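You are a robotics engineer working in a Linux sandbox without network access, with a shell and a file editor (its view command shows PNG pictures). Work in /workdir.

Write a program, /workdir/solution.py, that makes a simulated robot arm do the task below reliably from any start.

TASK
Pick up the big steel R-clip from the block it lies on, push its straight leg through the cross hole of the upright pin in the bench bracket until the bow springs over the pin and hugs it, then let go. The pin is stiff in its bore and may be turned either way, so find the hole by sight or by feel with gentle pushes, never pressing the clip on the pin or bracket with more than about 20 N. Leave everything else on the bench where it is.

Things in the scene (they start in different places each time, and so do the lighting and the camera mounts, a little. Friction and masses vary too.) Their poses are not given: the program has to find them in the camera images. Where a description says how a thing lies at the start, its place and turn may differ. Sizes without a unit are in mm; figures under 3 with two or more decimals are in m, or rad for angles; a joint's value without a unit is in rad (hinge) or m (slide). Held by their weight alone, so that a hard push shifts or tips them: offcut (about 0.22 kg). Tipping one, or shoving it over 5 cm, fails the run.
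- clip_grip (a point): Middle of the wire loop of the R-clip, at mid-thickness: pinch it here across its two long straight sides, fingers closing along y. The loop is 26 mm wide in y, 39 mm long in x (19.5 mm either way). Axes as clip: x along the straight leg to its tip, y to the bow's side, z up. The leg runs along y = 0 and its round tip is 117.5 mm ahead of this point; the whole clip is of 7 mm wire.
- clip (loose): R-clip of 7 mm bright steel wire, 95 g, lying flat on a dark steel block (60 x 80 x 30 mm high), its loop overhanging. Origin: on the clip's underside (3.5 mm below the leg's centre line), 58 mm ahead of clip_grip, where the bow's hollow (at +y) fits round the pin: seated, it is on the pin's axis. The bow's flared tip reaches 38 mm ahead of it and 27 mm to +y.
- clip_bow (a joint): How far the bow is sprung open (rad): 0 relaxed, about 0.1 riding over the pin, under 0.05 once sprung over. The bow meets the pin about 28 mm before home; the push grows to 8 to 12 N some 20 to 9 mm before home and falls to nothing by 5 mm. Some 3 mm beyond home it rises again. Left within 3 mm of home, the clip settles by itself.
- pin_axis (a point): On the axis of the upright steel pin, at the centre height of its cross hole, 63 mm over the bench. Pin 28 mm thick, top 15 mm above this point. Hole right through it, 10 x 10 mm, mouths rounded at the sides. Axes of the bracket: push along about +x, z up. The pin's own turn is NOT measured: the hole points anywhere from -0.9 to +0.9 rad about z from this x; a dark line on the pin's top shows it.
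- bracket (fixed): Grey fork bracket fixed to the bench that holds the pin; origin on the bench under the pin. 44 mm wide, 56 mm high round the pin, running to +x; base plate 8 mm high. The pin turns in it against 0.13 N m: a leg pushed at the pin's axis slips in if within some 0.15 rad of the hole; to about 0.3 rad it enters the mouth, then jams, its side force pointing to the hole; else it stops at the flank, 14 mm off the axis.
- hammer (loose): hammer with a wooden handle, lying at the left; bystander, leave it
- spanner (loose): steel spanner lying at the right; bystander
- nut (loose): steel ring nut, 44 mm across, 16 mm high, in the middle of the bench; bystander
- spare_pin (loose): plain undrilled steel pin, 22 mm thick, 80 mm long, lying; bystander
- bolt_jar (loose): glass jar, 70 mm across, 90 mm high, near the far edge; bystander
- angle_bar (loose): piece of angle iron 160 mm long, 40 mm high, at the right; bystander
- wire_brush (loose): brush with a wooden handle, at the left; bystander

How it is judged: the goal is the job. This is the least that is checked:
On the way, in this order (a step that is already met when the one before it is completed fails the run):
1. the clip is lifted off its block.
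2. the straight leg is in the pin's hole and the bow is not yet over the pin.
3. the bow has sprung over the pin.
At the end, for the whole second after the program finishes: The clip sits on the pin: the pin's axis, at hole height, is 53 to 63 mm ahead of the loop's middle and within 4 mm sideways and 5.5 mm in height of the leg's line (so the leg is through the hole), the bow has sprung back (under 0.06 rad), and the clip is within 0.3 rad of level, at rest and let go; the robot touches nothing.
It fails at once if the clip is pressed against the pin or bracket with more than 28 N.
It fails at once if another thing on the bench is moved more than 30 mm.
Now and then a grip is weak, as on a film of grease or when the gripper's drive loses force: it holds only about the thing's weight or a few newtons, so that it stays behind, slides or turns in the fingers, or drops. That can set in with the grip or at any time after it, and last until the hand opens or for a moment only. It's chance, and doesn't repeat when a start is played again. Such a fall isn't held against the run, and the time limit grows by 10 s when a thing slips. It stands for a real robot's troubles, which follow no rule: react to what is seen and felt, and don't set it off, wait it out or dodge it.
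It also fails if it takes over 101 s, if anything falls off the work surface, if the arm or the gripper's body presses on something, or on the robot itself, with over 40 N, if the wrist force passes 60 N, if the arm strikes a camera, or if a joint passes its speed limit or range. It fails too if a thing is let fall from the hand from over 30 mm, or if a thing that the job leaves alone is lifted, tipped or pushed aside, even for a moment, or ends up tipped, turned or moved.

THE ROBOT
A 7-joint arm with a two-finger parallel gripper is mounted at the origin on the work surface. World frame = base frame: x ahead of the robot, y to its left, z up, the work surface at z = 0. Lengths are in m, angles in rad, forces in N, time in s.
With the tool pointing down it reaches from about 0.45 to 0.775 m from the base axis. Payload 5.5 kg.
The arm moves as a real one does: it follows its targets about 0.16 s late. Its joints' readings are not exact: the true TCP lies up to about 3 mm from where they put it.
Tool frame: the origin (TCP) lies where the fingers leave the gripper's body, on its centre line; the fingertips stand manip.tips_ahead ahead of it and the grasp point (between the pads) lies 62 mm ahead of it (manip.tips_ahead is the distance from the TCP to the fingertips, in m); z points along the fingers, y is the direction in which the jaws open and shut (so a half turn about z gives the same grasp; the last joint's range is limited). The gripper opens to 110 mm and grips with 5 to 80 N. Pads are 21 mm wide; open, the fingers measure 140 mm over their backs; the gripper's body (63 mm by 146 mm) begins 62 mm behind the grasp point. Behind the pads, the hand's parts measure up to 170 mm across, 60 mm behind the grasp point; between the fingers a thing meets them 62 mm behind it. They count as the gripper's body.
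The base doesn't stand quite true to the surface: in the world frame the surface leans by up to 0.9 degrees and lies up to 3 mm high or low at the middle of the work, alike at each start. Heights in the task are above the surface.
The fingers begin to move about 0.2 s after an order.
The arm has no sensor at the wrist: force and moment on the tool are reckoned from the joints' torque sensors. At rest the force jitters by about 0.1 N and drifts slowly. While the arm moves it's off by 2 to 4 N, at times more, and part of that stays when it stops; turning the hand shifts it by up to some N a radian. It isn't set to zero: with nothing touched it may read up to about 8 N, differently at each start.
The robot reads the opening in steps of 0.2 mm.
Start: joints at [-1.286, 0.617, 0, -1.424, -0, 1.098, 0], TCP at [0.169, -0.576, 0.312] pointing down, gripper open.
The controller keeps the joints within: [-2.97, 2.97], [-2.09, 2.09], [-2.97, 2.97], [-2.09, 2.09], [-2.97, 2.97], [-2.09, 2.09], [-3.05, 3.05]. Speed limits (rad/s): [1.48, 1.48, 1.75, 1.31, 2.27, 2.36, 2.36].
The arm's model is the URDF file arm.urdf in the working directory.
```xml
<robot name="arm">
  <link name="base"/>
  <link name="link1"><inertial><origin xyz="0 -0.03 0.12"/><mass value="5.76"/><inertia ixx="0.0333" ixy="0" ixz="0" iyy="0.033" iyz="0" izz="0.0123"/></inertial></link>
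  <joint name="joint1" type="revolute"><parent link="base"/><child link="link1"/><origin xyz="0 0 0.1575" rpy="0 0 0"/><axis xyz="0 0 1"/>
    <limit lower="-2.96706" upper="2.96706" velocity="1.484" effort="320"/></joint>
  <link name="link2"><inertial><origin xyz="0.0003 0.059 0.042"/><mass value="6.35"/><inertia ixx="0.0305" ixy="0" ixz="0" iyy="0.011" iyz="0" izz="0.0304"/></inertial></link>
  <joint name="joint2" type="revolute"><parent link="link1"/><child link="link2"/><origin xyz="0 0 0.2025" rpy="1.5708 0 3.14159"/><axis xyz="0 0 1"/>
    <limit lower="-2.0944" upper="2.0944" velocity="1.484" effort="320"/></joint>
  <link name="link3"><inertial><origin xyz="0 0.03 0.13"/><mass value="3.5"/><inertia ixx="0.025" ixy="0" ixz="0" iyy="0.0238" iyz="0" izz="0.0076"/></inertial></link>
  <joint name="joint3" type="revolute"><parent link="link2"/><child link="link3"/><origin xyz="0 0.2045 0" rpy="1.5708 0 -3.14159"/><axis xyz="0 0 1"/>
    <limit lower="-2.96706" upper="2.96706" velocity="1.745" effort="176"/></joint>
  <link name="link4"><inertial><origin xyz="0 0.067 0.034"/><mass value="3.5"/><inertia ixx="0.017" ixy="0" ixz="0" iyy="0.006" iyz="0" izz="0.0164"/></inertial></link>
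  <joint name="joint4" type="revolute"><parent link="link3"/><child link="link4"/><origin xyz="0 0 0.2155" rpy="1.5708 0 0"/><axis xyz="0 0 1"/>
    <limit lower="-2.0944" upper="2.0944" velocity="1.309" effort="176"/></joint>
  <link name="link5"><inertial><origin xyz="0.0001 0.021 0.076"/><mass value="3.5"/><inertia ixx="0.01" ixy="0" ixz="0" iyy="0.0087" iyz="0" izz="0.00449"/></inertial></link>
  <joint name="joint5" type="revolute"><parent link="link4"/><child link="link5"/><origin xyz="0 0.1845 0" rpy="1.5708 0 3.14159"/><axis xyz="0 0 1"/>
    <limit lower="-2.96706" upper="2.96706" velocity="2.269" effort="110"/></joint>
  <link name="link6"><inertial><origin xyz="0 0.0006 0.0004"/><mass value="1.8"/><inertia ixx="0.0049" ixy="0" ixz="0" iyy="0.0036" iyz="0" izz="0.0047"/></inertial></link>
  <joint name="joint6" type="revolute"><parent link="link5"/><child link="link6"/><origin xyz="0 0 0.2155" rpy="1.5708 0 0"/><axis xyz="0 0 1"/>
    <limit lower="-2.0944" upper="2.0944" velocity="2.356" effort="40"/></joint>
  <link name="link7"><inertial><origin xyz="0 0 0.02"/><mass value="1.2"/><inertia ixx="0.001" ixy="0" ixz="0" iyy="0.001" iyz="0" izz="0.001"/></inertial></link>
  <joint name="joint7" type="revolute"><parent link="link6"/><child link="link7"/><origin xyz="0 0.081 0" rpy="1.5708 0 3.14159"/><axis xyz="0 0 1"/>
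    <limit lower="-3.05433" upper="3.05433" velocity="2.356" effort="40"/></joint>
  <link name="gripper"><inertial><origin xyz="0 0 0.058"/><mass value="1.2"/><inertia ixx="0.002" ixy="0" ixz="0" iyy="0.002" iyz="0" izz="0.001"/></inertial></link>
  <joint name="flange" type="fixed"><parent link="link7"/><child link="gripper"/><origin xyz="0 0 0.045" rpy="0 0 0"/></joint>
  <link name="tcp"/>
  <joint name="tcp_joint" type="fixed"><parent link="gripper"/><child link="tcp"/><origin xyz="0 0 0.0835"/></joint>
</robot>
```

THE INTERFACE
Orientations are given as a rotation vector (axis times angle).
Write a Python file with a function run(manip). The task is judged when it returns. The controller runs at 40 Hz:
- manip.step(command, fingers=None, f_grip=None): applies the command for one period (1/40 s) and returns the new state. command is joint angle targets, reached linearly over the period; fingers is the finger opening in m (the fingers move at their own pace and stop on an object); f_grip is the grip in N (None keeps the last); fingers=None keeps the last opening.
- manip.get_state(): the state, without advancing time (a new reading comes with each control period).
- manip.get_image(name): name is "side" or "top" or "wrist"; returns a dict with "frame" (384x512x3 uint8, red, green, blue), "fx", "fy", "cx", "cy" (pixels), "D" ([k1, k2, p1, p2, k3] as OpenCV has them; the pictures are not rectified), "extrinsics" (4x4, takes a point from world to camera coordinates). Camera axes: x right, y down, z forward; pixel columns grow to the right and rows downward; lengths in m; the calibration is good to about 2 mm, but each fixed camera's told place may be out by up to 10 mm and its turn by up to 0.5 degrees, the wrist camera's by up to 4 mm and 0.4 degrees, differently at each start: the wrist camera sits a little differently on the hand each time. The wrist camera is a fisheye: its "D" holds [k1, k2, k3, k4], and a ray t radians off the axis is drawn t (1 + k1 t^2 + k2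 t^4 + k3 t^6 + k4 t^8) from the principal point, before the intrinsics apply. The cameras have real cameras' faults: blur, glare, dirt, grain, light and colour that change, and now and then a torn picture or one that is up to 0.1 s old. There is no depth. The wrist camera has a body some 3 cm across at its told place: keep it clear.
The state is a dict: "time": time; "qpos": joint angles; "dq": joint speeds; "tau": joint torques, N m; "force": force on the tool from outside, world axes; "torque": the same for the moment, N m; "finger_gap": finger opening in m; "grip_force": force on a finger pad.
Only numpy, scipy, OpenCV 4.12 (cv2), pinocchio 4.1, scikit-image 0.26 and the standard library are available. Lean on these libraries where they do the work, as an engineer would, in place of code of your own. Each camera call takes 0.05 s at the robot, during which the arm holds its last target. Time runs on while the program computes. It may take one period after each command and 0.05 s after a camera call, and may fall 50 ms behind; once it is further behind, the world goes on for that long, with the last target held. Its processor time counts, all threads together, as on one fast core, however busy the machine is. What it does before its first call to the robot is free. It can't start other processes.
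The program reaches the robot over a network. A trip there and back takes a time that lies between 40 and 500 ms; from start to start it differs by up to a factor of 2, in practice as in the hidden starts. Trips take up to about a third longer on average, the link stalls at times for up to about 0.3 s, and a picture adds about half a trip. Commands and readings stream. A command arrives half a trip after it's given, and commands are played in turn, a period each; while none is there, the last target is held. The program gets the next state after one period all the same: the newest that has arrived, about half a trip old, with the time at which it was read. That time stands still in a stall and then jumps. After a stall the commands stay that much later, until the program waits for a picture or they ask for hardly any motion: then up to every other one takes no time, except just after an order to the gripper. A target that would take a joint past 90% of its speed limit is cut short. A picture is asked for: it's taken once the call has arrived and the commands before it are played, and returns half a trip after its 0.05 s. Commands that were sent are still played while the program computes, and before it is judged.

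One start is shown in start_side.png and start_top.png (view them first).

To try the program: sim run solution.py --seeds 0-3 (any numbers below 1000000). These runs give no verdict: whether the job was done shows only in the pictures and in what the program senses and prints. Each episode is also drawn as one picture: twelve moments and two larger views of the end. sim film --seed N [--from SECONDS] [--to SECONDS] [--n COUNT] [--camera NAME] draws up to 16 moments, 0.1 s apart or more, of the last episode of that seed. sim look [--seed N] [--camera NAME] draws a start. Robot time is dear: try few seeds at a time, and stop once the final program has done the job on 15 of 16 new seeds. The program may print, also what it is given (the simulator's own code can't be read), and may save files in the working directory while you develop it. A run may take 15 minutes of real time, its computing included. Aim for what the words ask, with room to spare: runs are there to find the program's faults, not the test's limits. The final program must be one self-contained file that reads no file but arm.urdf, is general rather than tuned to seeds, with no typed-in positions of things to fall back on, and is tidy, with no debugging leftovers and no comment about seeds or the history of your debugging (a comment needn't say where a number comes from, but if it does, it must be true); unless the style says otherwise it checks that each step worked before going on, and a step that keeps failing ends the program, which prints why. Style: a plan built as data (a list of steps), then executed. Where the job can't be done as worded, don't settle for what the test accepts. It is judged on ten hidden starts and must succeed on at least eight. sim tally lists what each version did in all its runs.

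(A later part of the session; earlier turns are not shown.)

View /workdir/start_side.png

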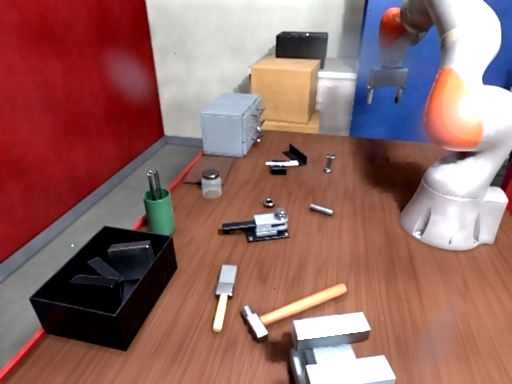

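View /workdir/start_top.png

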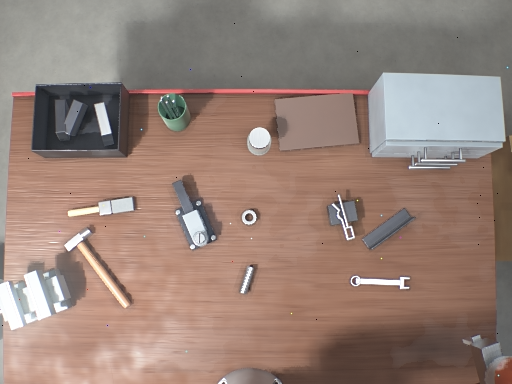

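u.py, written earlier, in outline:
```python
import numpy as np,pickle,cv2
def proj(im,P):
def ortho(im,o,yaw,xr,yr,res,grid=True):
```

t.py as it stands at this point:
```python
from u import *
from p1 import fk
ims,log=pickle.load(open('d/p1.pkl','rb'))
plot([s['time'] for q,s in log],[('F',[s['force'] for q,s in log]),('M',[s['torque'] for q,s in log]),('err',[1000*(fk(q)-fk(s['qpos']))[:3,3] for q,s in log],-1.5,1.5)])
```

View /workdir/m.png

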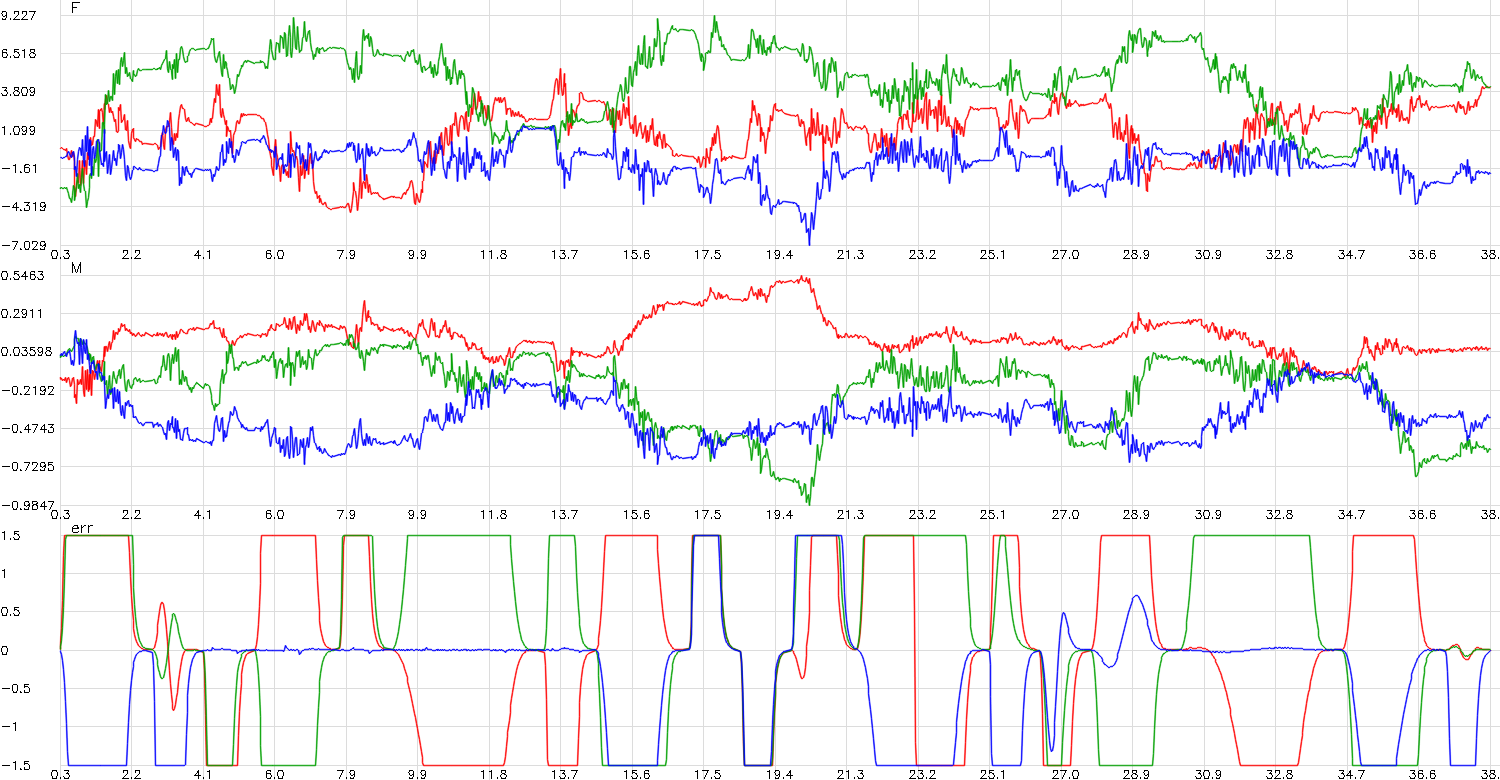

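```bash
cd /workdir; ls looks | wc -l; cat > v.py <<'E'
import cv2
import numpy as np
import pinocchio
from scipy import ndimage
from scipy.optimize import least_squares
from scipy.spatial.transform import Rotation, Slerp

MM = 1e-3
UP = np.array([0.0, 0.0, 1.0])

# The clip, in the frame of its grip point.
WIRE_RADIUS = 3.5 * MM
LOOP_WIDTH = 26 * MM
TIP_AHEAD = 117.5 * MM
SEAT_AHEAD = 58 * MM
BLOCK_HEIGHT = 30 * MM
LOOP = MM * np.array([(16, 9.5), (-16, 9.5), (-16, -9.5), (16, -9.5), (16, 9.5)])
LEG = MM * np.array([(16, 0), (114, 0)])
BOW = MM * np.array([(16, 9.5), (43, 9.5), (49.5, 15.8), (58, 18), (66.5, 15.8), (73, 10), (96, 24)])

# The bracket, in the frame on the bench under the pin.
PIN_RADIUS = 14 * MM
PIN_TOP = 78 * MM
HOLE_HEIGHT = 63 * MM
LINE_HALF_WIDTH = 1.5 * MM
FORK_TOP = 55 * MM
FORK_HALF_WIDTH = 22 * MM
FORK_LENGTH = 85 * MM
BOLT_RADIUS = 7 * MM
BOLT_TOP = 14 * MM
BOLTS = MM * np.array([(-10, -33), (-10, 33), (100, -33), (100, 33)])
PLATE = MM * np.array([(-18, -38), (108, -38), (108, 38), (-18, 38)])
TAIL = MM * np.array([(85, -13), (190, -13), (190, 13), (85, 13)])


# ---------------------------------------------------------------- geometry

def pose(position=(0, 0, 0), yaw=0.0, pitch=0.0, roll=0.0):
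    frame = np.eye(4)
    frame[:3, :3] = pinocchio.rpy.rpyToMatrix(float(roll), float(pitch), float(yaw))
    frame[:3, 3] = position
    return frame


def shift(x=0.0, y=0.0, z=0.0):
    return pose((x, y, z))


def apply(frame, points):
    return np.asarray(points) @ frame[:3, :3].T + frame[:3, 3]


def heading(frame):
    return np.arctan2(frame[1, 0], frame[0, 0])


def wrap(angle):
    return (angle + np.pi) % (2 * np.pi) - np.pi


def along_line(start, end, height, spacing):
    """Points on a level line, and its left-hand normal at each of them."""
    start, span = np.asarray(start), np.subtract(end, start)
    length = np.linalg.norm(span)
    count = max(1, round(length / spacing))
    points = start + np.outer((np.arange(count) + 0.5) / count, span)
    return np.c_[points, np.full(count, height)], np.tile([-span[1], span[0], 0], (count, 1)) / length


def along_circle(centre, radius, height, count):
    """Points on a level circle, and its inward normal at each of them."""
    angles = (np.arange(count) + 0.5) * 2 * np.pi / count
    outward = np.c_[np.cos(angles), np.sin(angles), np.zeros(count)]
    return np.r_[centre, height] + radius * outward, -outward


def join(pieces):
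    return tuple(np.vstack(part) for part in zip(*pieces))


# ---------------------------------------------------------------- vision

class View:
    """The median of some pictures from one place, with the camera model.

    `hand` is the tool pose of a wrist view; `mount` then places the camera on the hand.
    """

    def __init__(self, shots, mount=None):
        self.lens = shots[-1]
        self.colour = np.median([shot["frame"] for shot in shots], axis=0).astype(np.float32)
        self.grey = cv2.cvtColor(self.colour, cv2.COLOR_RGB2GRAY)
        self.to_camera = np.array(self.lens["extrinsics"])
        self.hand = None if mount is None else np.linalg.inv(mount @ self.to_camera)

    def remount(self, mount):
        self.to_camera = np.linalg.inv(self.hand @ mount)
        return self

    def project(self, points):
        x, y, z = np.moveaxis(apply(self.to_camera, points), -1, 0)
        lens, k = self.lens, self.lens["D"]
        radius = np.hypot(x, y) + 1e-12
        if self.hand is None:
            scale = np.polyval([k[4], k[1], k[0], 1], (radius / z) ** 2) / z
        else:
            angle = np.arctan2(radius, z)
            scale = angle * np.polyval([k[3], k[2], k[1], k[0], 1], angle ** 2) / radius
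        return np.stack([lens["fx"] * scale * x + lens["cx"], lens["fy"] * scale * y + lens["cy"]], -1)

    def sample(self, pixels):
        """Grey values at the pixels; NaN outside the picture."""
        return ndimage.map_coordinates(self.grey, [pixels[..., 1], pixels[..., 0]], order=1, cval=np.nan)

    def ground_plan(self, centre, half_size, cell):
        """The picture laid on the level plane through `centre`, and each cell's place in the world."""
        x, y = np.meshgrid(*(np.arange(-half, half, cell) for half in half_size))
        places = np.stack([x, y, np.zeros_like(x)], -1) + centre
        pixels = self.project(places).astype(np.float32)
        return cv2.remap(self.colour, pixels, None, cv2.INTER_LINEAR, borderMode=cv2.BORDER_REPLICATE), places


class Stencil:
    """Draws flat shapes, given in a thing's own frame, as templates for a ground plan."""

    def __init__(self, frame, reach, cell):
        self.frame, self.fine_cell = frame, cell / 3
        self.size = 2 * int(reach / cell) + 1

    def draw(self, outlines, width=None):
        """Strokes the outlines with a round pen, or fills them if no width is given."""
        canvas = np.zeros((3 * self.size,) * 2, np.float32)
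        for outline in outlines:
            flat = apply(self.frame, np.c_[outline, np.zeros(len(outline))])[:, :2]
            path = np.round(flat / self.fine_cell + len(canvas) // 2).astype(np.int32)
            if width is None:
                cv2.fillPoly(canvas, [path], 1.0)
            else:
                cv2.polylines(canvas, [path], False, 1.0, round(width / self.fine_cell))
        return cv2.resize(canvas, (self.size,) * 2, interpolation=cv2.INTER_AREA)


def contrast(image, inside, outside):
    """At each place, the image's mean under one template less its mean under the other."""
    return cv2.filter2D(image, -1, inside / inside.sum() - outside / outside.sum())


def best_match(places, frames, score_map):
    """The best of all `frames` moved to all `places`, with its score."""
    best, best_score = None, -np.inf
    for frame in frames:
        _, score, _, (column, row) = cv2.minMaxLoc(score_map(frame))
        if score > best_score:
            best, best_score = pose(places[row, column]) @ frame, score
    return best, best_score


def bright_details(plan, width, cell):
    """0 to 1: how clearly each cell is part of something bright and narrower than `width`."""
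    light = cv2.GaussianBlur(np.log(cv2.cvtColor(plan, cv2.COLOR_RGB2GRAY) + 20), (0, 0), 0.6)
    disc = cv2.getStructuringElement(cv2.MORPH_ELLIPSE, (int(width / cell) | 1,) * 2)
    return np.tanh(cv2.morphologyEx(light, cv2.MORPH_TOPHAT, disc) / 0.25)


def search_clip(view, centre, half_size, cell, yaws, rolls=(0.0,)):
    """Finds a level clip at the height of `centre`. Returns its pose and a score up to 1."""
    plan, places = view.ground_plan(centre, half_size, cell)
    wires = bright_details(plan, 14 * MM, cell)

    def score_map(frame):
        stencil = Stencil(frame, 80 * MM, cell)
        core, wire, halo = (stencil.draw((LOOP, LEG, BOW), width * MM) for width in (3, 8, 16))
        return contrast(wires, core, halo - wire)

    frames = [pose(yaw=yaw, roll=roll) @ shift(-49 * MM) for yaw in yaws for roll in rolls]
    return best_match(places, frames, score_map)


def search_bracket(view, centre, half_size, cell, yaws):
    """Finds the bracket on a bench at the height of `centre`. Returns its pose and a score up to 1."""
    low, places = view.ground_plan(centre + BOLT_TOP * UP, half_size, cell)
    high, _ = view.ground_plan(centre + FORK_TOP * UP, half_size, cell)
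    spots, slabs = bright_details(low, 24 * MM, cell), bright_details(high, 64 * MM, cell)
    bolts, fork = [(bolt, bolt) for bolt in BOLTS], [[(0, 0), (FORK_LENGTH - FORK_HALF_WIDTH, 0)]]

    def score_map(frame):
        draw = Stencil(frame, 90 * MM, cell).draw
        heads = contrast(spots, draw(bolts, 10 * MM), draw(bolts, 28 * MM) - draw(bolts, 18 * MM))
        body = contrast(slabs, draw(fork, 40 * MM), draw(fork, 62 * MM) - draw(fork, 48 * MM))
        return np.sqrt(np.maximum(heads, 0) * np.maximum(body, 0))

    return best_match(places, [pose(yaw=yaw) @ shift(-45 * MM, 0, -BOLT_TOP) for yaw in yaws], score_map)
E
cat > t.py <<'E'
from u import *
import v,time
from v import *
cv2.setNumThreads(1)
top=pickle.load(open('d/p0.pkl','rb'))['top']
sift=cv2.SIFT_create();k0,d0=sift.detectAndCompute(cv2.imread('looks/1.png'),None)
out=[]
for s in range(1,37):
    I=cv2.imread(f'looks/{s}.png');V=View([dict(top,frame=I[...,::-1])])
    t=time.time()
    c,sc=search_clip(V,np.array([.58,0,.0335]),(.3,.55),.0025,np.arange(-np.pi,np.pi,.06))
    b,sb=search_bracket(V,np.array([.58,0,0]),(.3,.55),.003,np.arange(-1.5,1.5,.08))
    t=time.time()-t
    k,d=sift.detectAndCompute(I,None);m=[a for a,bb in cv2.BFMatcher().knnMatch(d,d0,k=2) if a.distance<.85*bb.distance and np.hypot(*np.subtract(k[a.queryIdx].pt,k0[a.trainIdx].pt))<35]
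    A,_=cv2.estimateAffinePartial2D(np.array([k[a.queryIdx].pt for a in m]),np.array([k0[a.trainIdx].pt for a in m]))
    dd=(A@[256,200,1]-[256,200])[::-1]*-.0029
    print(s,'%.2f %.2f %.2f'%(sc,sb,t),c[:2,3]+dd,'%.2f'%heading(c),b[:2,3]+dd,'%.2f r %.3f %.3f'%(heading(b),np.hypot(*(c[:2,3]+dd)),np.hypot(*(b[:2,3]+dd))))
    for T,L in [(c,LEG),(c,BOW),(b,PLATE),(b,TAIL)]: cv2.polylines(I,[V.project(apply(T,np.c_[L,0*L[:,0]])).round().astype(np.int32)],T is b,(0,255,0))
    out.append(I[100:280,125:385])
cv2.imwrite('m.png',np.vstack([np.hstack(out[k:k+6]) for k in range(0,36,6)]))
E
python t.py
```

View /workdir/m.png

```text
36
1 0.78 0.70 1.47 [0.4416 0.2898] 0.16 [ 0.5016 -0.256 ] 0.34 r 0.528 0.563
2 0.83 0.67 1.52 [ 0.5818 -0.1209] -0.26 [0.6546 0.1065] 0.02 r 0.594 0.663
3 0.78 0.72 1.39 [0.5727 0.1934] -0.74 [ 0.5815 -0.115 ] -0.06 r 0.605 0.593
4 0.76 0.73 1.47 [ 0.43   -0.0244] -0.26 [0.7005 0.1339] -0.46 r 0.431 0.713
5 0.72 0.71 1.45 [0.4546 0.3441] -0.68 [ 0.5341 -0.0632] 0.02 r 0.570 0.538
6 0.80 0.73 1.57 [ 0.6486 -0.0678] 0.16 [0.5497 0.1044] 0.10 r 0.652 0.560
7 0.68 0.64 1.45 [0.5584 0.2798] 0.28 [ 0.5214 -0.202 ] -0.14 r 0.625 0.559
8 0.79 0.72 1.38 [ 0.5403 -0.1971] -0.38 [0.5953 0.2172] 0.34 r 0.575 0.634
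9 0.50 0.55 1.43 [0.5786 0.0968] 0.04 [ 0.5356 -0.032 ] -0.14 r 0.587 0.537
10 0.77 0.72 1.32 [ 0.5835 -0.2716] 0.04 [0.7185 0.1631] -0.30 r 0.644 0.737
11 0.26 0.38 1.35 [ 0.6221 -0.1069] -0.26 [0.457  0.0603] -0.22 r 0.631 0.461
12 0.80 0.68 1.37 [0.529  0.2341] -0.26 [ 0.5189 -0.2479] 0.02 r 0.579 0.575
13 0.55 0.75 1.40 [0.5108 0.239 ] -0.56 [ 0.4773 -0.0847] -0.22 r 0.564 0.485
14 0.80 0.74 1.45 [0.4507 0.1123] -0.14 [ 0.6286 -0.0567] 0.66 r 0.464 0.631
15 0.81 0.77 1.49 [ 0.6246 -0.1385] -0.26 [0.5386 0.1554] -0.46 r 0.640 0.561
16 0.76 0.59 1.30 [0.4578 0.2469] 0.76 [ 0.6044 -0.1415] 0.26 r 0.520 0.621
17 0.74 0.72 1.39 [ 0.5177 -0.1161] 0.10 [0.7009 0.1085] -0.14 r 0.531 0.709
18 0.45 0.64 1.41 [0.4473 0.2428] 0.16 [ 0.5855 -0.1544] -0.54 r 0.509 0.606
19 0.80 0.75 1.44 [0.6096 0.1312] 0.04 [ 0.558  -0.1227] -0.30 r 0.624 0.571
20 0.73 0.68 1.46 [0.6348 0.0985] 0.34 [ 0.5362 -0.2576] -0.38 r 0.642 0.595
21 0.80 0.77 1.45 [ 0.5714 -0.2122] -0.38 [0.6314 0.1212] 0.02 r 0.610 0.643
22 0.66 0.64 1.43 [0.4778 0.1339] 0.64 [ 0.7112 -0.05  ] 0.26 r 0.496 0.713
23 0.81 0.67 1.38 [ 0.4536 -0.0927] -0.68 [0.5906 0.3047] -0.30 r 0.463 0.665
24 0.79 0.75 1.37 [0.5051 0.1228] -0.92 [ 0.5317 -0.0425] -0.14 r 0.520 0.533
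25 0.85 0.68 1.44 [ 0.5087 -0.2507] -0.14 [0.6727 0.1477] -0.30 r 0.567 0.689
26 0.81 0.77 1.39 [ 0.484  -0.0763] -0.08 [0.5978 0.1383] 0.42 r 0.490 0.614
27 0.76 0.71 1.46 [0.479  0.0856] -0.80 [ 0.5988 -0.0757] 0.18 r 0.487 0.604
28 0.81 0.76 1.40 [ 0.4679 -0.1322] 1.00 [0.6538 0.2076] -0.62 r 0.486 0.686
29 0.77 0.65 1.48 [ 0.4033 -0.1696] -0.14 [0.5002 0.2331] 0.42 r 0.438 0.552
30 0.84 0.79 1.48 [ 0.5263 -0.1181] -0.44 [0.4902 0.1808] -0.22 r 0.539 0.522
31 0.75 0.59 1.39 [0.5076 0.141 ] -0.62 [ 0.5794 -0.1746] 0.26 r 0.527 0.605
32 0.86 0.72 1.38 [0.6188 0.1108] 0.52 [ 0.5983 -0.0159] 0.02 r 0.629 0.599
33 0.78 0.62 1.45 [0.4336 0.1527] -0.44 [ 0.5633 -0.238 ] -0.14 r 0.460 0.612
34 0.71 0.78 1.49 [ 0.54   -0.0397] 0.52 [0.5926 0.1327] -0.06 r 0.541 0.607
35 0.82 0.67 1.56 [0.6069 0.0882] 0.34 [ 0.4752 -0.1508] -0.06 r 0.613 0.499
36 0.83 0.71 1.57 [ 0.5943 -0.2167] 0.34 [0.5745 0.1555] 0.26 r 0.633 0.595
```

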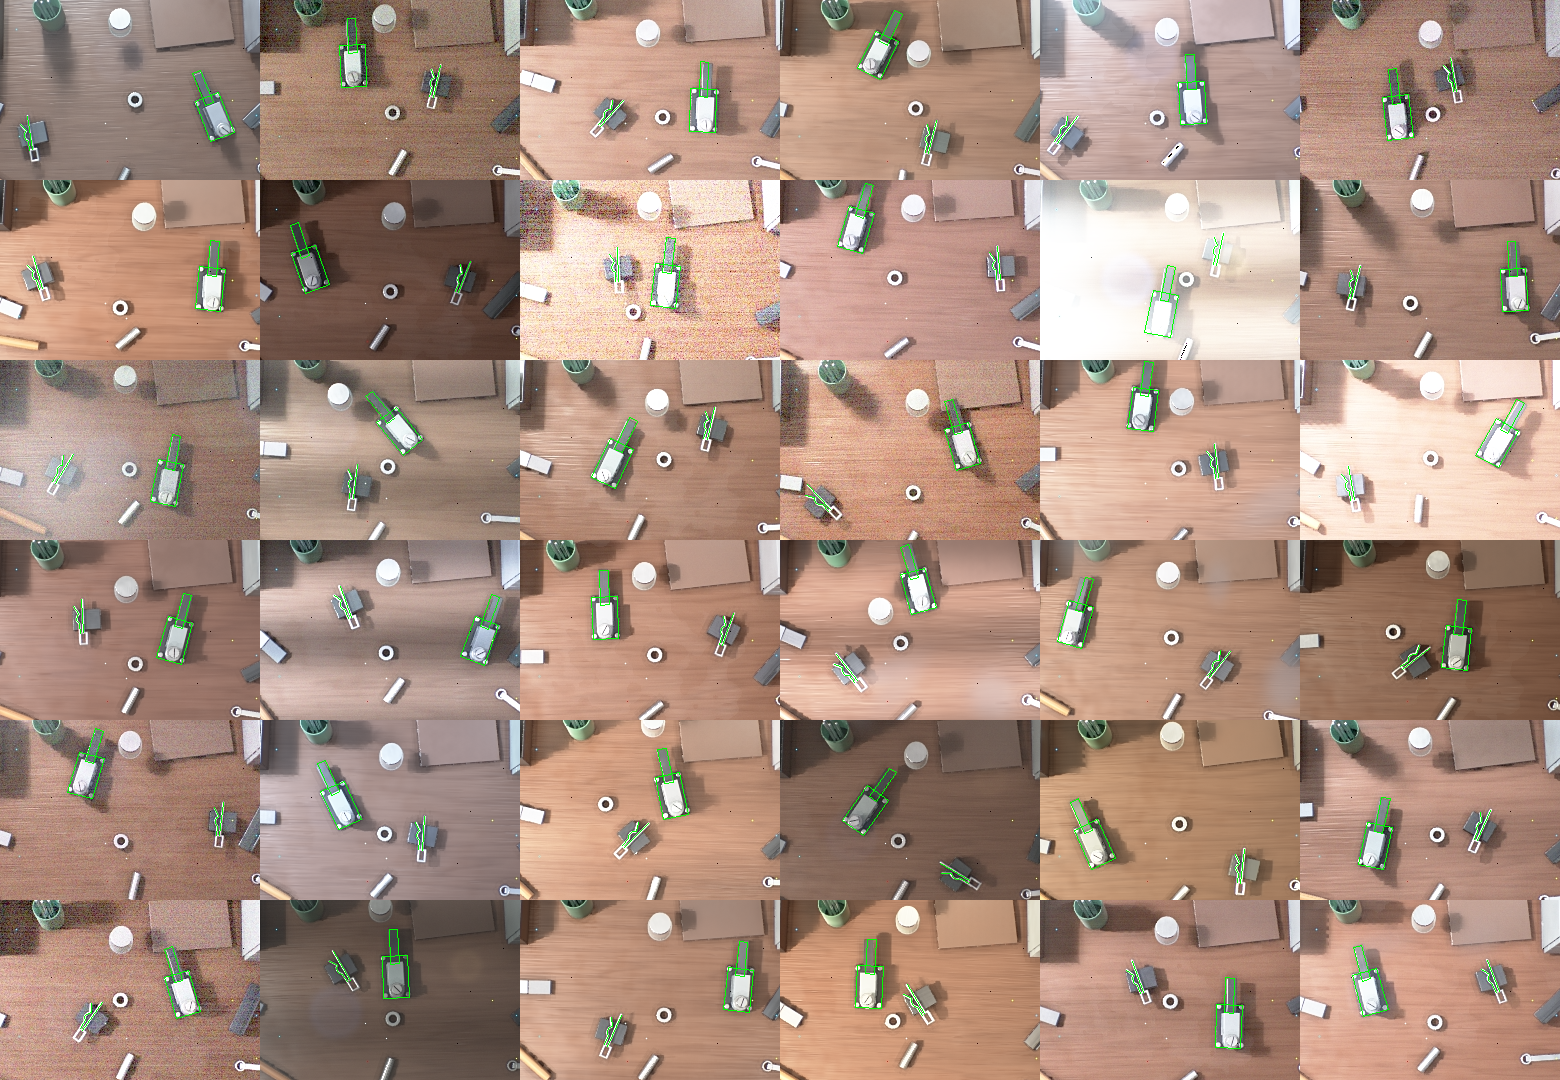

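```bash
cd /workdir; sed -i 's/cv2.cvtColor(plan, cv2.COLOR_RGB2GRAY) + 20/plan + 20/; s/self.colour = np.median(\(.*\)).astype(np.float32)/self.grey = (np.median(\1) @ STEEL_GREY).astype(np.float32)/; /self.grey = cv2.cvtColor/d; s/cv2.remap(self.colour/cv2.remap(self.grey/' v.py
sed -i 's/^UP = .*/&\nSTEEL_GREY = np.array([0.0, 0.6, 0.4])  # without red, steel stands out from the wood/' v.py
cat >> v.py <<'E'


def search_line(view, bracket):
    """Finds the dark line on the pin's top. Returns the bracket centred on it, and the pin's turn."""
    cell = 0.5 * MM
    plan, places = view.ground_plan(apply(bracket, PIN_TOP * UP), (20 * MM, 20 * MM), cell)
    light, middle = np.log(plan + 20), np.s_[30:-30, 30:-30]
    line = [[(-10 * MM, 0), (10 * MM, 0)]]

    def score_map(frame):
        draw = Stencil(frame, PIN_RADIUS, cell).draw
        sides = [contrast(light, draw(np.add(line, (0, side)), 2 * MM), draw(line, 2 * MM))
                 for side in (-4 * MM, 4 * MM)]
        return np.minimum(*sides)[middle]

    frames = [pose(yaw=heading(bracket) + turn) for turn in np.arange(-1.2, 1.2, 0.04)]
    found, _ = best_match(places[middle], frames, score_map)
    across = found[:3, 1] * (found[:3, 1] @ (found[:3, 3] - apply(bracket, PIN_TOP * UP)))
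    return pose(across) @ bracket, wrap(heading(found) - heading(bracket))


def profiles(view, points, normals, offsets):
    """Grey values across a projected curve, at `offsets` (m) along its normals.

    Also returns the points' pixels, and the pixel step per metre at right angles to the curve.
    """
    pixels = view.project(points)
    step = (view.project(points + MM * normals) - pixels) / MM
    values = view.sample(pixels[:, None] + offsets[:, None] * step[:, None])
    return values, pixels, step


def strongest(response, offsets):
    """Offset and height of each row's peak; the height is 0 where the row has no proper peak."""
    index = np.nan_to_num(response).argmax(1)
    proper = np.isfinite(response).all(1) & (index > 0) & (index < len(offsets) - 1)
    return offsets[index], np.where(proper, np.nan_to_num(response).max(1), 0).clip(0)
E
cat > t2.py <<'E'
from u import *
from v import *
import time
ims,log=pickle.load(open('d/p1.pkl','rb'))
P=[i for i in ims if i['tag']=='pin'][:9]
mount=np.linalg.inv(P[0]['T'])@np.linalg.inv(P[0]['extrinsics'])
V=[View([i],mount) for i in P]
b,s=search_bracket(V[1],np.array([.54,-.24,0]),(.14,.14),.0015,.34+np.arange(-.2,.2,.02));print(b,s)
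b,turn=search_line(V[1],b);print(b,turn)
def model(turn,d):
    lw,ft,fw,fl,br,bt,b0,b1,by,pr,ll=d*MM
    R=pose(yaw=turn)
    line=join([along_line((-.01,lw),(.01,lw),PIN_TOP,.001),along_line((.01,-lw),(-.01,-lw),PIN_TOP,.001)])
    parts=[tuple(apply(R,a) for a in line),along_circle((0,0),pr,PIN_TOP,40),along_line((.02,-fw),(fl-.003,-fw),ft,.003),along_line((fl-.003,fw),(.02,fw),ft,.003),along_line((fl,-.02),(fl,.02),ft,.003)]+[along_circle((x,y),br,bt,16) for x in(b0,b1) for y in (-by,by)]
    return join(parts)+(np.concatenate([[k]*len(p[0]) for k,p in enumerate(parts)]),)
d0=np.array([1.5,55,22,85,7,14,-10,100,33,14,13])
x=np.zeros(13+len(d0));sig=np.r_[[.05]*3,.2,.01,.01,.2,[.003]*3,[.005]*3,[5]*len(d0)]
def unpack(x): return b@pose(x[:3],*x[3:6]),turn+x[6],mount@pose(x[7:10],*x[10:13]),d0+x[13:]
for rng in [5,4,3,2,1.5,1.5]:
    B,t,M,d=unpack(x);p,n,g=model(t,d);p=apply(B,p);n=n@B[:3,:3].T;obs=[]
    off=np.arange(-rng,rng+.01,.1)*MM
    for w in V:
        w.remount(M);a,px,st=profiles(w,p,n,off+.6*MM);c,_,_=profiles(w,p,n,off-.6*MM)
        r=ndimage.gaussian_filter1d((a-c),3,axis=1)/(np.mean(a,1)[:,None]+20);o,h=strongest(r,off)
        obs.append((px+o[:,None]*st,st/np.linalg.norm(st,axis=1)[:,None],np.tanh(h/.1)))
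    def res(x):
        B,t,M,d=unpack(x);p=apply(B,model(t,d)[0])
        return np.concatenate([((w.remount(M).project(p)-o)*nn).sum(1)*h/.3 for w,(o,nn,h) in zip(V,obs)]+[x/sig])
    S=least_squares(res,x,loss='cauchy',x_scale=sig);x=S.x;print(rng,x[:13]*1000,d0+x[13:],np.median(abs(S.fun))*.3)
r=S.fun[:-len(x)].reshape(len(V),-1)*.3
print([np.median(abs(r[:,g==k])).round(2) for k in range(9)]);print((r[:,:20].mean(1)-r[:,20:40].mean(1))/2)
print(unpack(x));pickle.dump(unpack(x),open('d/cal.pkl','wb'))
out=[]
for w,i in zip(V,P):
    c=w.project(apply(B,[.02,0,.05])).astype(int);c=np.maximum(c,60)-60;I=cv2.resize(i['frame'][c[1]:c[1]+120,c[0]:c[0]+120,::-1],None,fx=4,fy=4,interpolation=cv2.INTER_CUBIC)
    for q in (w.project(p)-c+.5)*4-.5: cv2.circle(I,tuple(q.round().astype(int)),1,(0,0,255),-1)
    out.append(I)
cv2.imwrite('m.png',np.vstack([np.hstack(out[k:k+3]) for k in (0,3,6)]))
E
python t2.py; python t.py | awk '{printf "%s:%s,%s ",$1,$2,$3}'; python t2.py >/dev/null
```

View /workdir/m.png

```text
[[ 0.9359 -0.3523  0.      0.5094]
 [ 0.3523  0.9359  0.     -0.2744]
 [ 0.      0.      1.      0.    ]
 [ 0.      0.      0.      1.    ]] 0.6216697096824646
[[ 0.9359 -0.3523  0.      0.5091]
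 [ 0.3523  0.9359  0.     -0.2741]
 [ 0.      0.      1.      0.    ]
 [ 0.      0.      0.      1.    ]] 0.5200000000000014
1:0.77,0.69 2:0.84,0.66 3:0.79,0.71 4:0.77,0.72 5:0.72,0.70 6:0.80,0.70 7:0.70,0.62 8:0.80,0.70 9:0.54,0.54 10:0.75,0.71 11:0.28,0.36 12:0.80,0.67 13:0.56,0.73 14:0.82,0.73 15:0.82,0.73 16:0.77,0.57 17:0.75,0.71 18:0.46,0.63 19:0.80,0.73 20:0.72,0.66 21:0.81,0.75 22:0.68,0.61 23:0.82,0.66 24:0.79,0.74 25:0.86,0.65 26:0.80,0.76 27:0.77,0.70 28:0.81,0.75 29:0.79,0.63 30:0.84,0.76 31:0.75,0.57 32:0.86,0.72 33:0.80,0.61 34:0.73,0.77 35:0.82,0.65 36:0.84,0.68 
Traceback (most recent call last):
  File "/workdir/t2.py", line 29, in <module>
    S=least_squares(res,x,loss='cauchy',x_scale=sig);x=S.x;print(rng,x[:13]*1000,d0+x[13:],np.median(abs(S.fun))*.3)
  File "/workdir/t2.py", line 28, in res
    return np.concatenate([((w.remount(M).project(p)-o)*nn).sum(1)*h/.3 for w,(o,nn,h) in zip(V,obs)]+[x/sig])
                             ~~~~~~~~~~~~~~~~~~~~~~~^~
ValueError: operands could not be broadcast together with shapes (197,2) (199,2) 
Traceback (most recent call last):
  File "/workdir/t2.py", line 29, in <module>
    S=least_squares(res,x,loss='cauchy',x_scale=sig);x=S.x;print(rng,x[:13]*1000,d0+x[13:],np.median(abs(S.fun))*.3)
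  File "/workdir/t2.py", line 28, in res
    return np.concatenate([((w.remount(M).project(p)-o)*nn).sum(1)*h/.3 for w,(o,nn,h) in zip(V,obs)]+[x/sig])
                             ~~~~~~~~~~~~~~~~~~~~~~~^~
ValueError: operands could not be broadcast together with shapes (197,2) (199,2)
```

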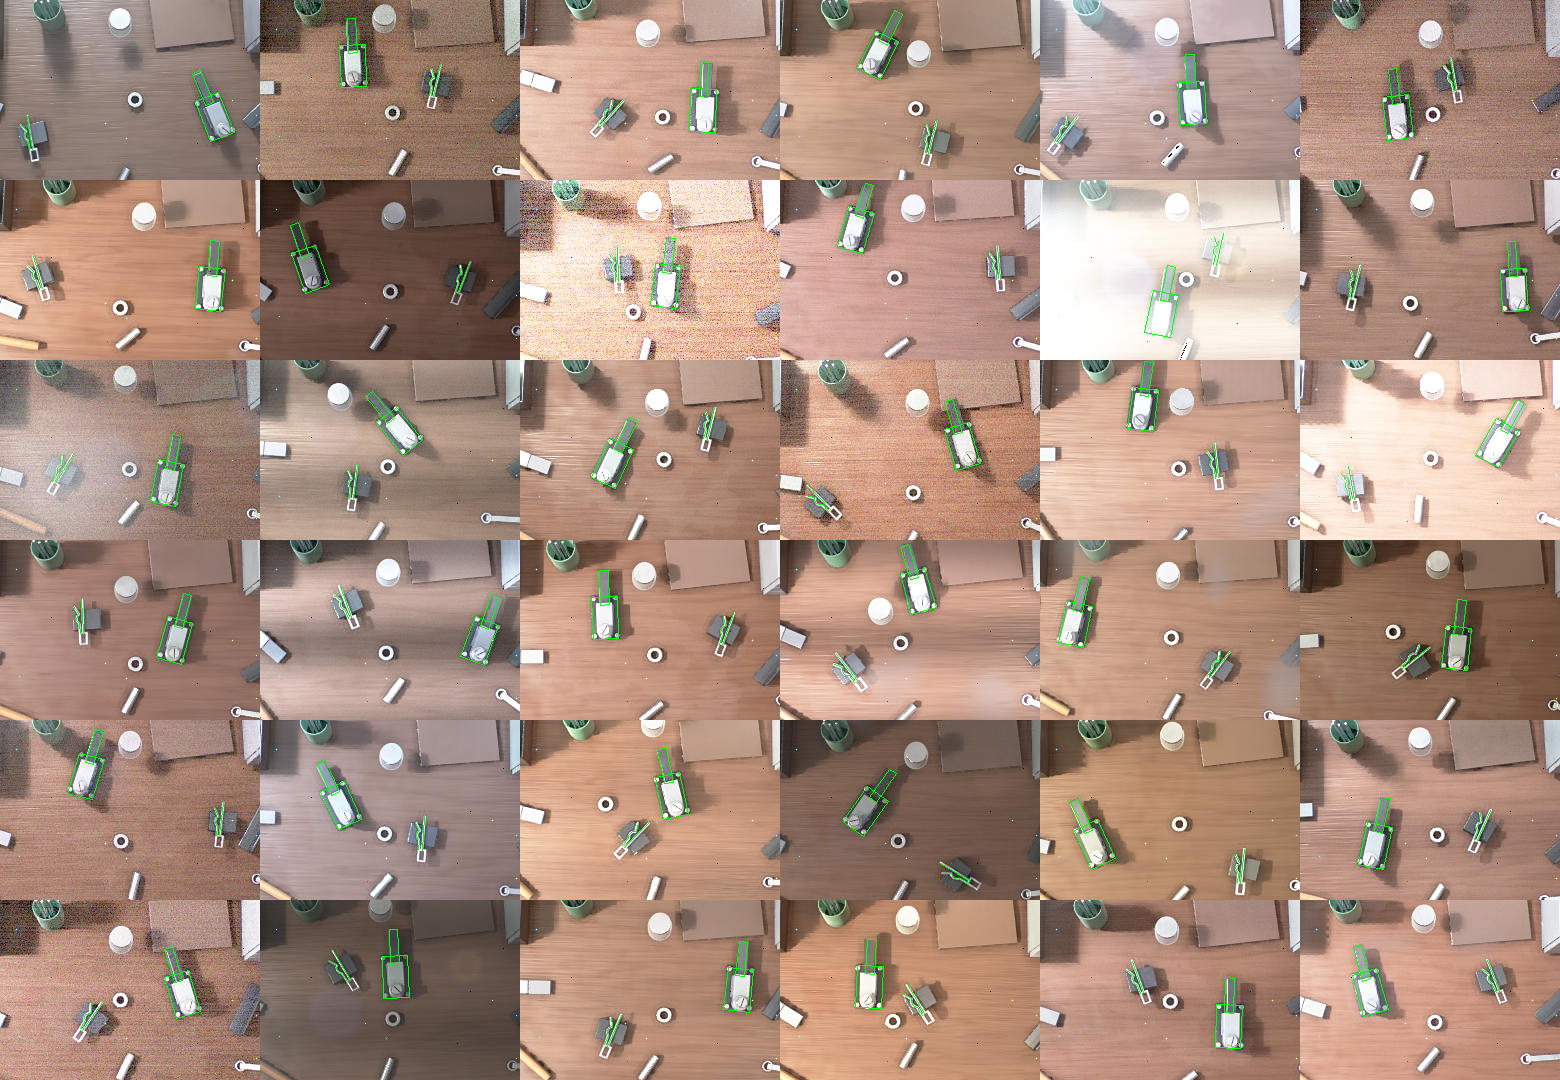

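```bash
cd /workdir; sed -i 's/(fl-.003,/(.08,/g' t2.py; python t2.py
```

View /workdir/m.png

```text
[[ 0.9359 -0.3523  0.      0.5094]
 [ 0.3523  0.9359  0.     -0.2744]
 [ 0.      0.      1.      0.    ]
 [ 0.      0.      0.      1.    ]] 0.6216697096824646
[[ 0.9359 -0.3523  0.      0.5091]
 [ 0.3523  0.9359  0.     -0.2741]
 [ 0.      0.      1.      0.    ]
 [ 0.      0.      0.      1.    ]] 0.5200000000000014
5 [ 2.0125 -2.5786  3.5325 14.2718  2.0643 -2.9912 -3.4055  1.8938 -3.5132  0.3685 -8.851  -0.5042 -0.851 ] [  1.3007  54.4274  22.0212  80.2583   6.7836  11.796   -9.967  100.5896  33.0896  13.1869  13.    ] 0.15731595267753265
4 [ 2.1228 -2.5993  3.7595 12.5918  2.0527 -4.2891  0.2871  1.6906 -3.2967 -0.0023 -7.1831  0.0283  0.2801] [  1.3033  53.349   22.1417  80.8656   7.0159  11.8274  -9.9058 100.636   33.1567  13.2418  13.    ] 0.1422999805930643
3 [ 2.0876 -2.5942  3.6388 12.7798  2.7033 -4.2109  0.0254  1.7265 -3.3637  0.0413 -7.4694 -0.0408 -0.0972] [  1.3058  54.0274  22.0981  80.6249   7.0137  11.8628  -9.886  100.684   33.1539  13.2184  13.    ] 0.13535277869304896
2 [ 2.1042 -2.5942  3.6603 12.7175  2.501  -4.1201  0.14    1.7109 -3.3305  0.0054 -7.3839  0.0579  0.0635] [  1.3065  53.7188  22.1223  80.759    7.0106  11.8919  -9.8923 100.6673  33.146   13.2089  13.    ] 0.12351015728797947
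1.5 [ 2.0701 -2.5992  3.6076 12.8978  2.6627 -4.0914  0.0798  1.7078 -3.3697  0.0344 -7.4216  0.0927 -0.1357] [  1.3078  53.9135  22.1095  80.7058   7.0187  11.8938  -9.8751 100.6931  33.1361  13.1946  13.    ] 0.11935005051201168
1.5 [ 2.0931 -2.5982  3.6217 12.9053  2.398  -4.0705 -0.0739  1.7072 -3.3843  0.0449 -7.3819  0.0878 -0.1753] [  1.3069  53.8469  22.1125  80.7025   7.0165  11.8475  -9.888  100.6712  33.1477  13.1936  13.    ] 0.11639250244891196
[np.float64(0.11), np.float64(0.22), np.float64(0.1), np.float64(0.09), np.float64(0.09), np.float64(0.21), np.float64(0.15), np.float64(0.13), np.float64(0.17)]
[ 0.0737  0.019   0.0897 -0.0841 -0.0155 -0.0801  0.1362  0.0264 -0.0444]
(array([[ 0.9313, -0.3643,  0.0008,  0.512 ],
       [ 0.3643,  0.9313,  0.0047, -0.2758],
       [-0.0024, -0.0041,  1.    ,  0.0036],
       [ 0.    ,  0.    ,  0.    ,  1.    ]]), np.float64(0.5199260861476104), array([[-0.0077,  0.9646,  0.2634, -0.069 ],
       [-1.    , -0.0074, -0.0024, -0.0234],
       [-0.0004, -0.2634,  0.9647, -0.0618],
       [ 0.    ,  0.    ,  0.    ,  1.    ]]), array([  1.3069,  53.8469,  22.1125,  80.7025,   7.0165,  11.8475,  -9.888 , 100.6712,  33.1477,  13.1936,  13.    ]))
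```

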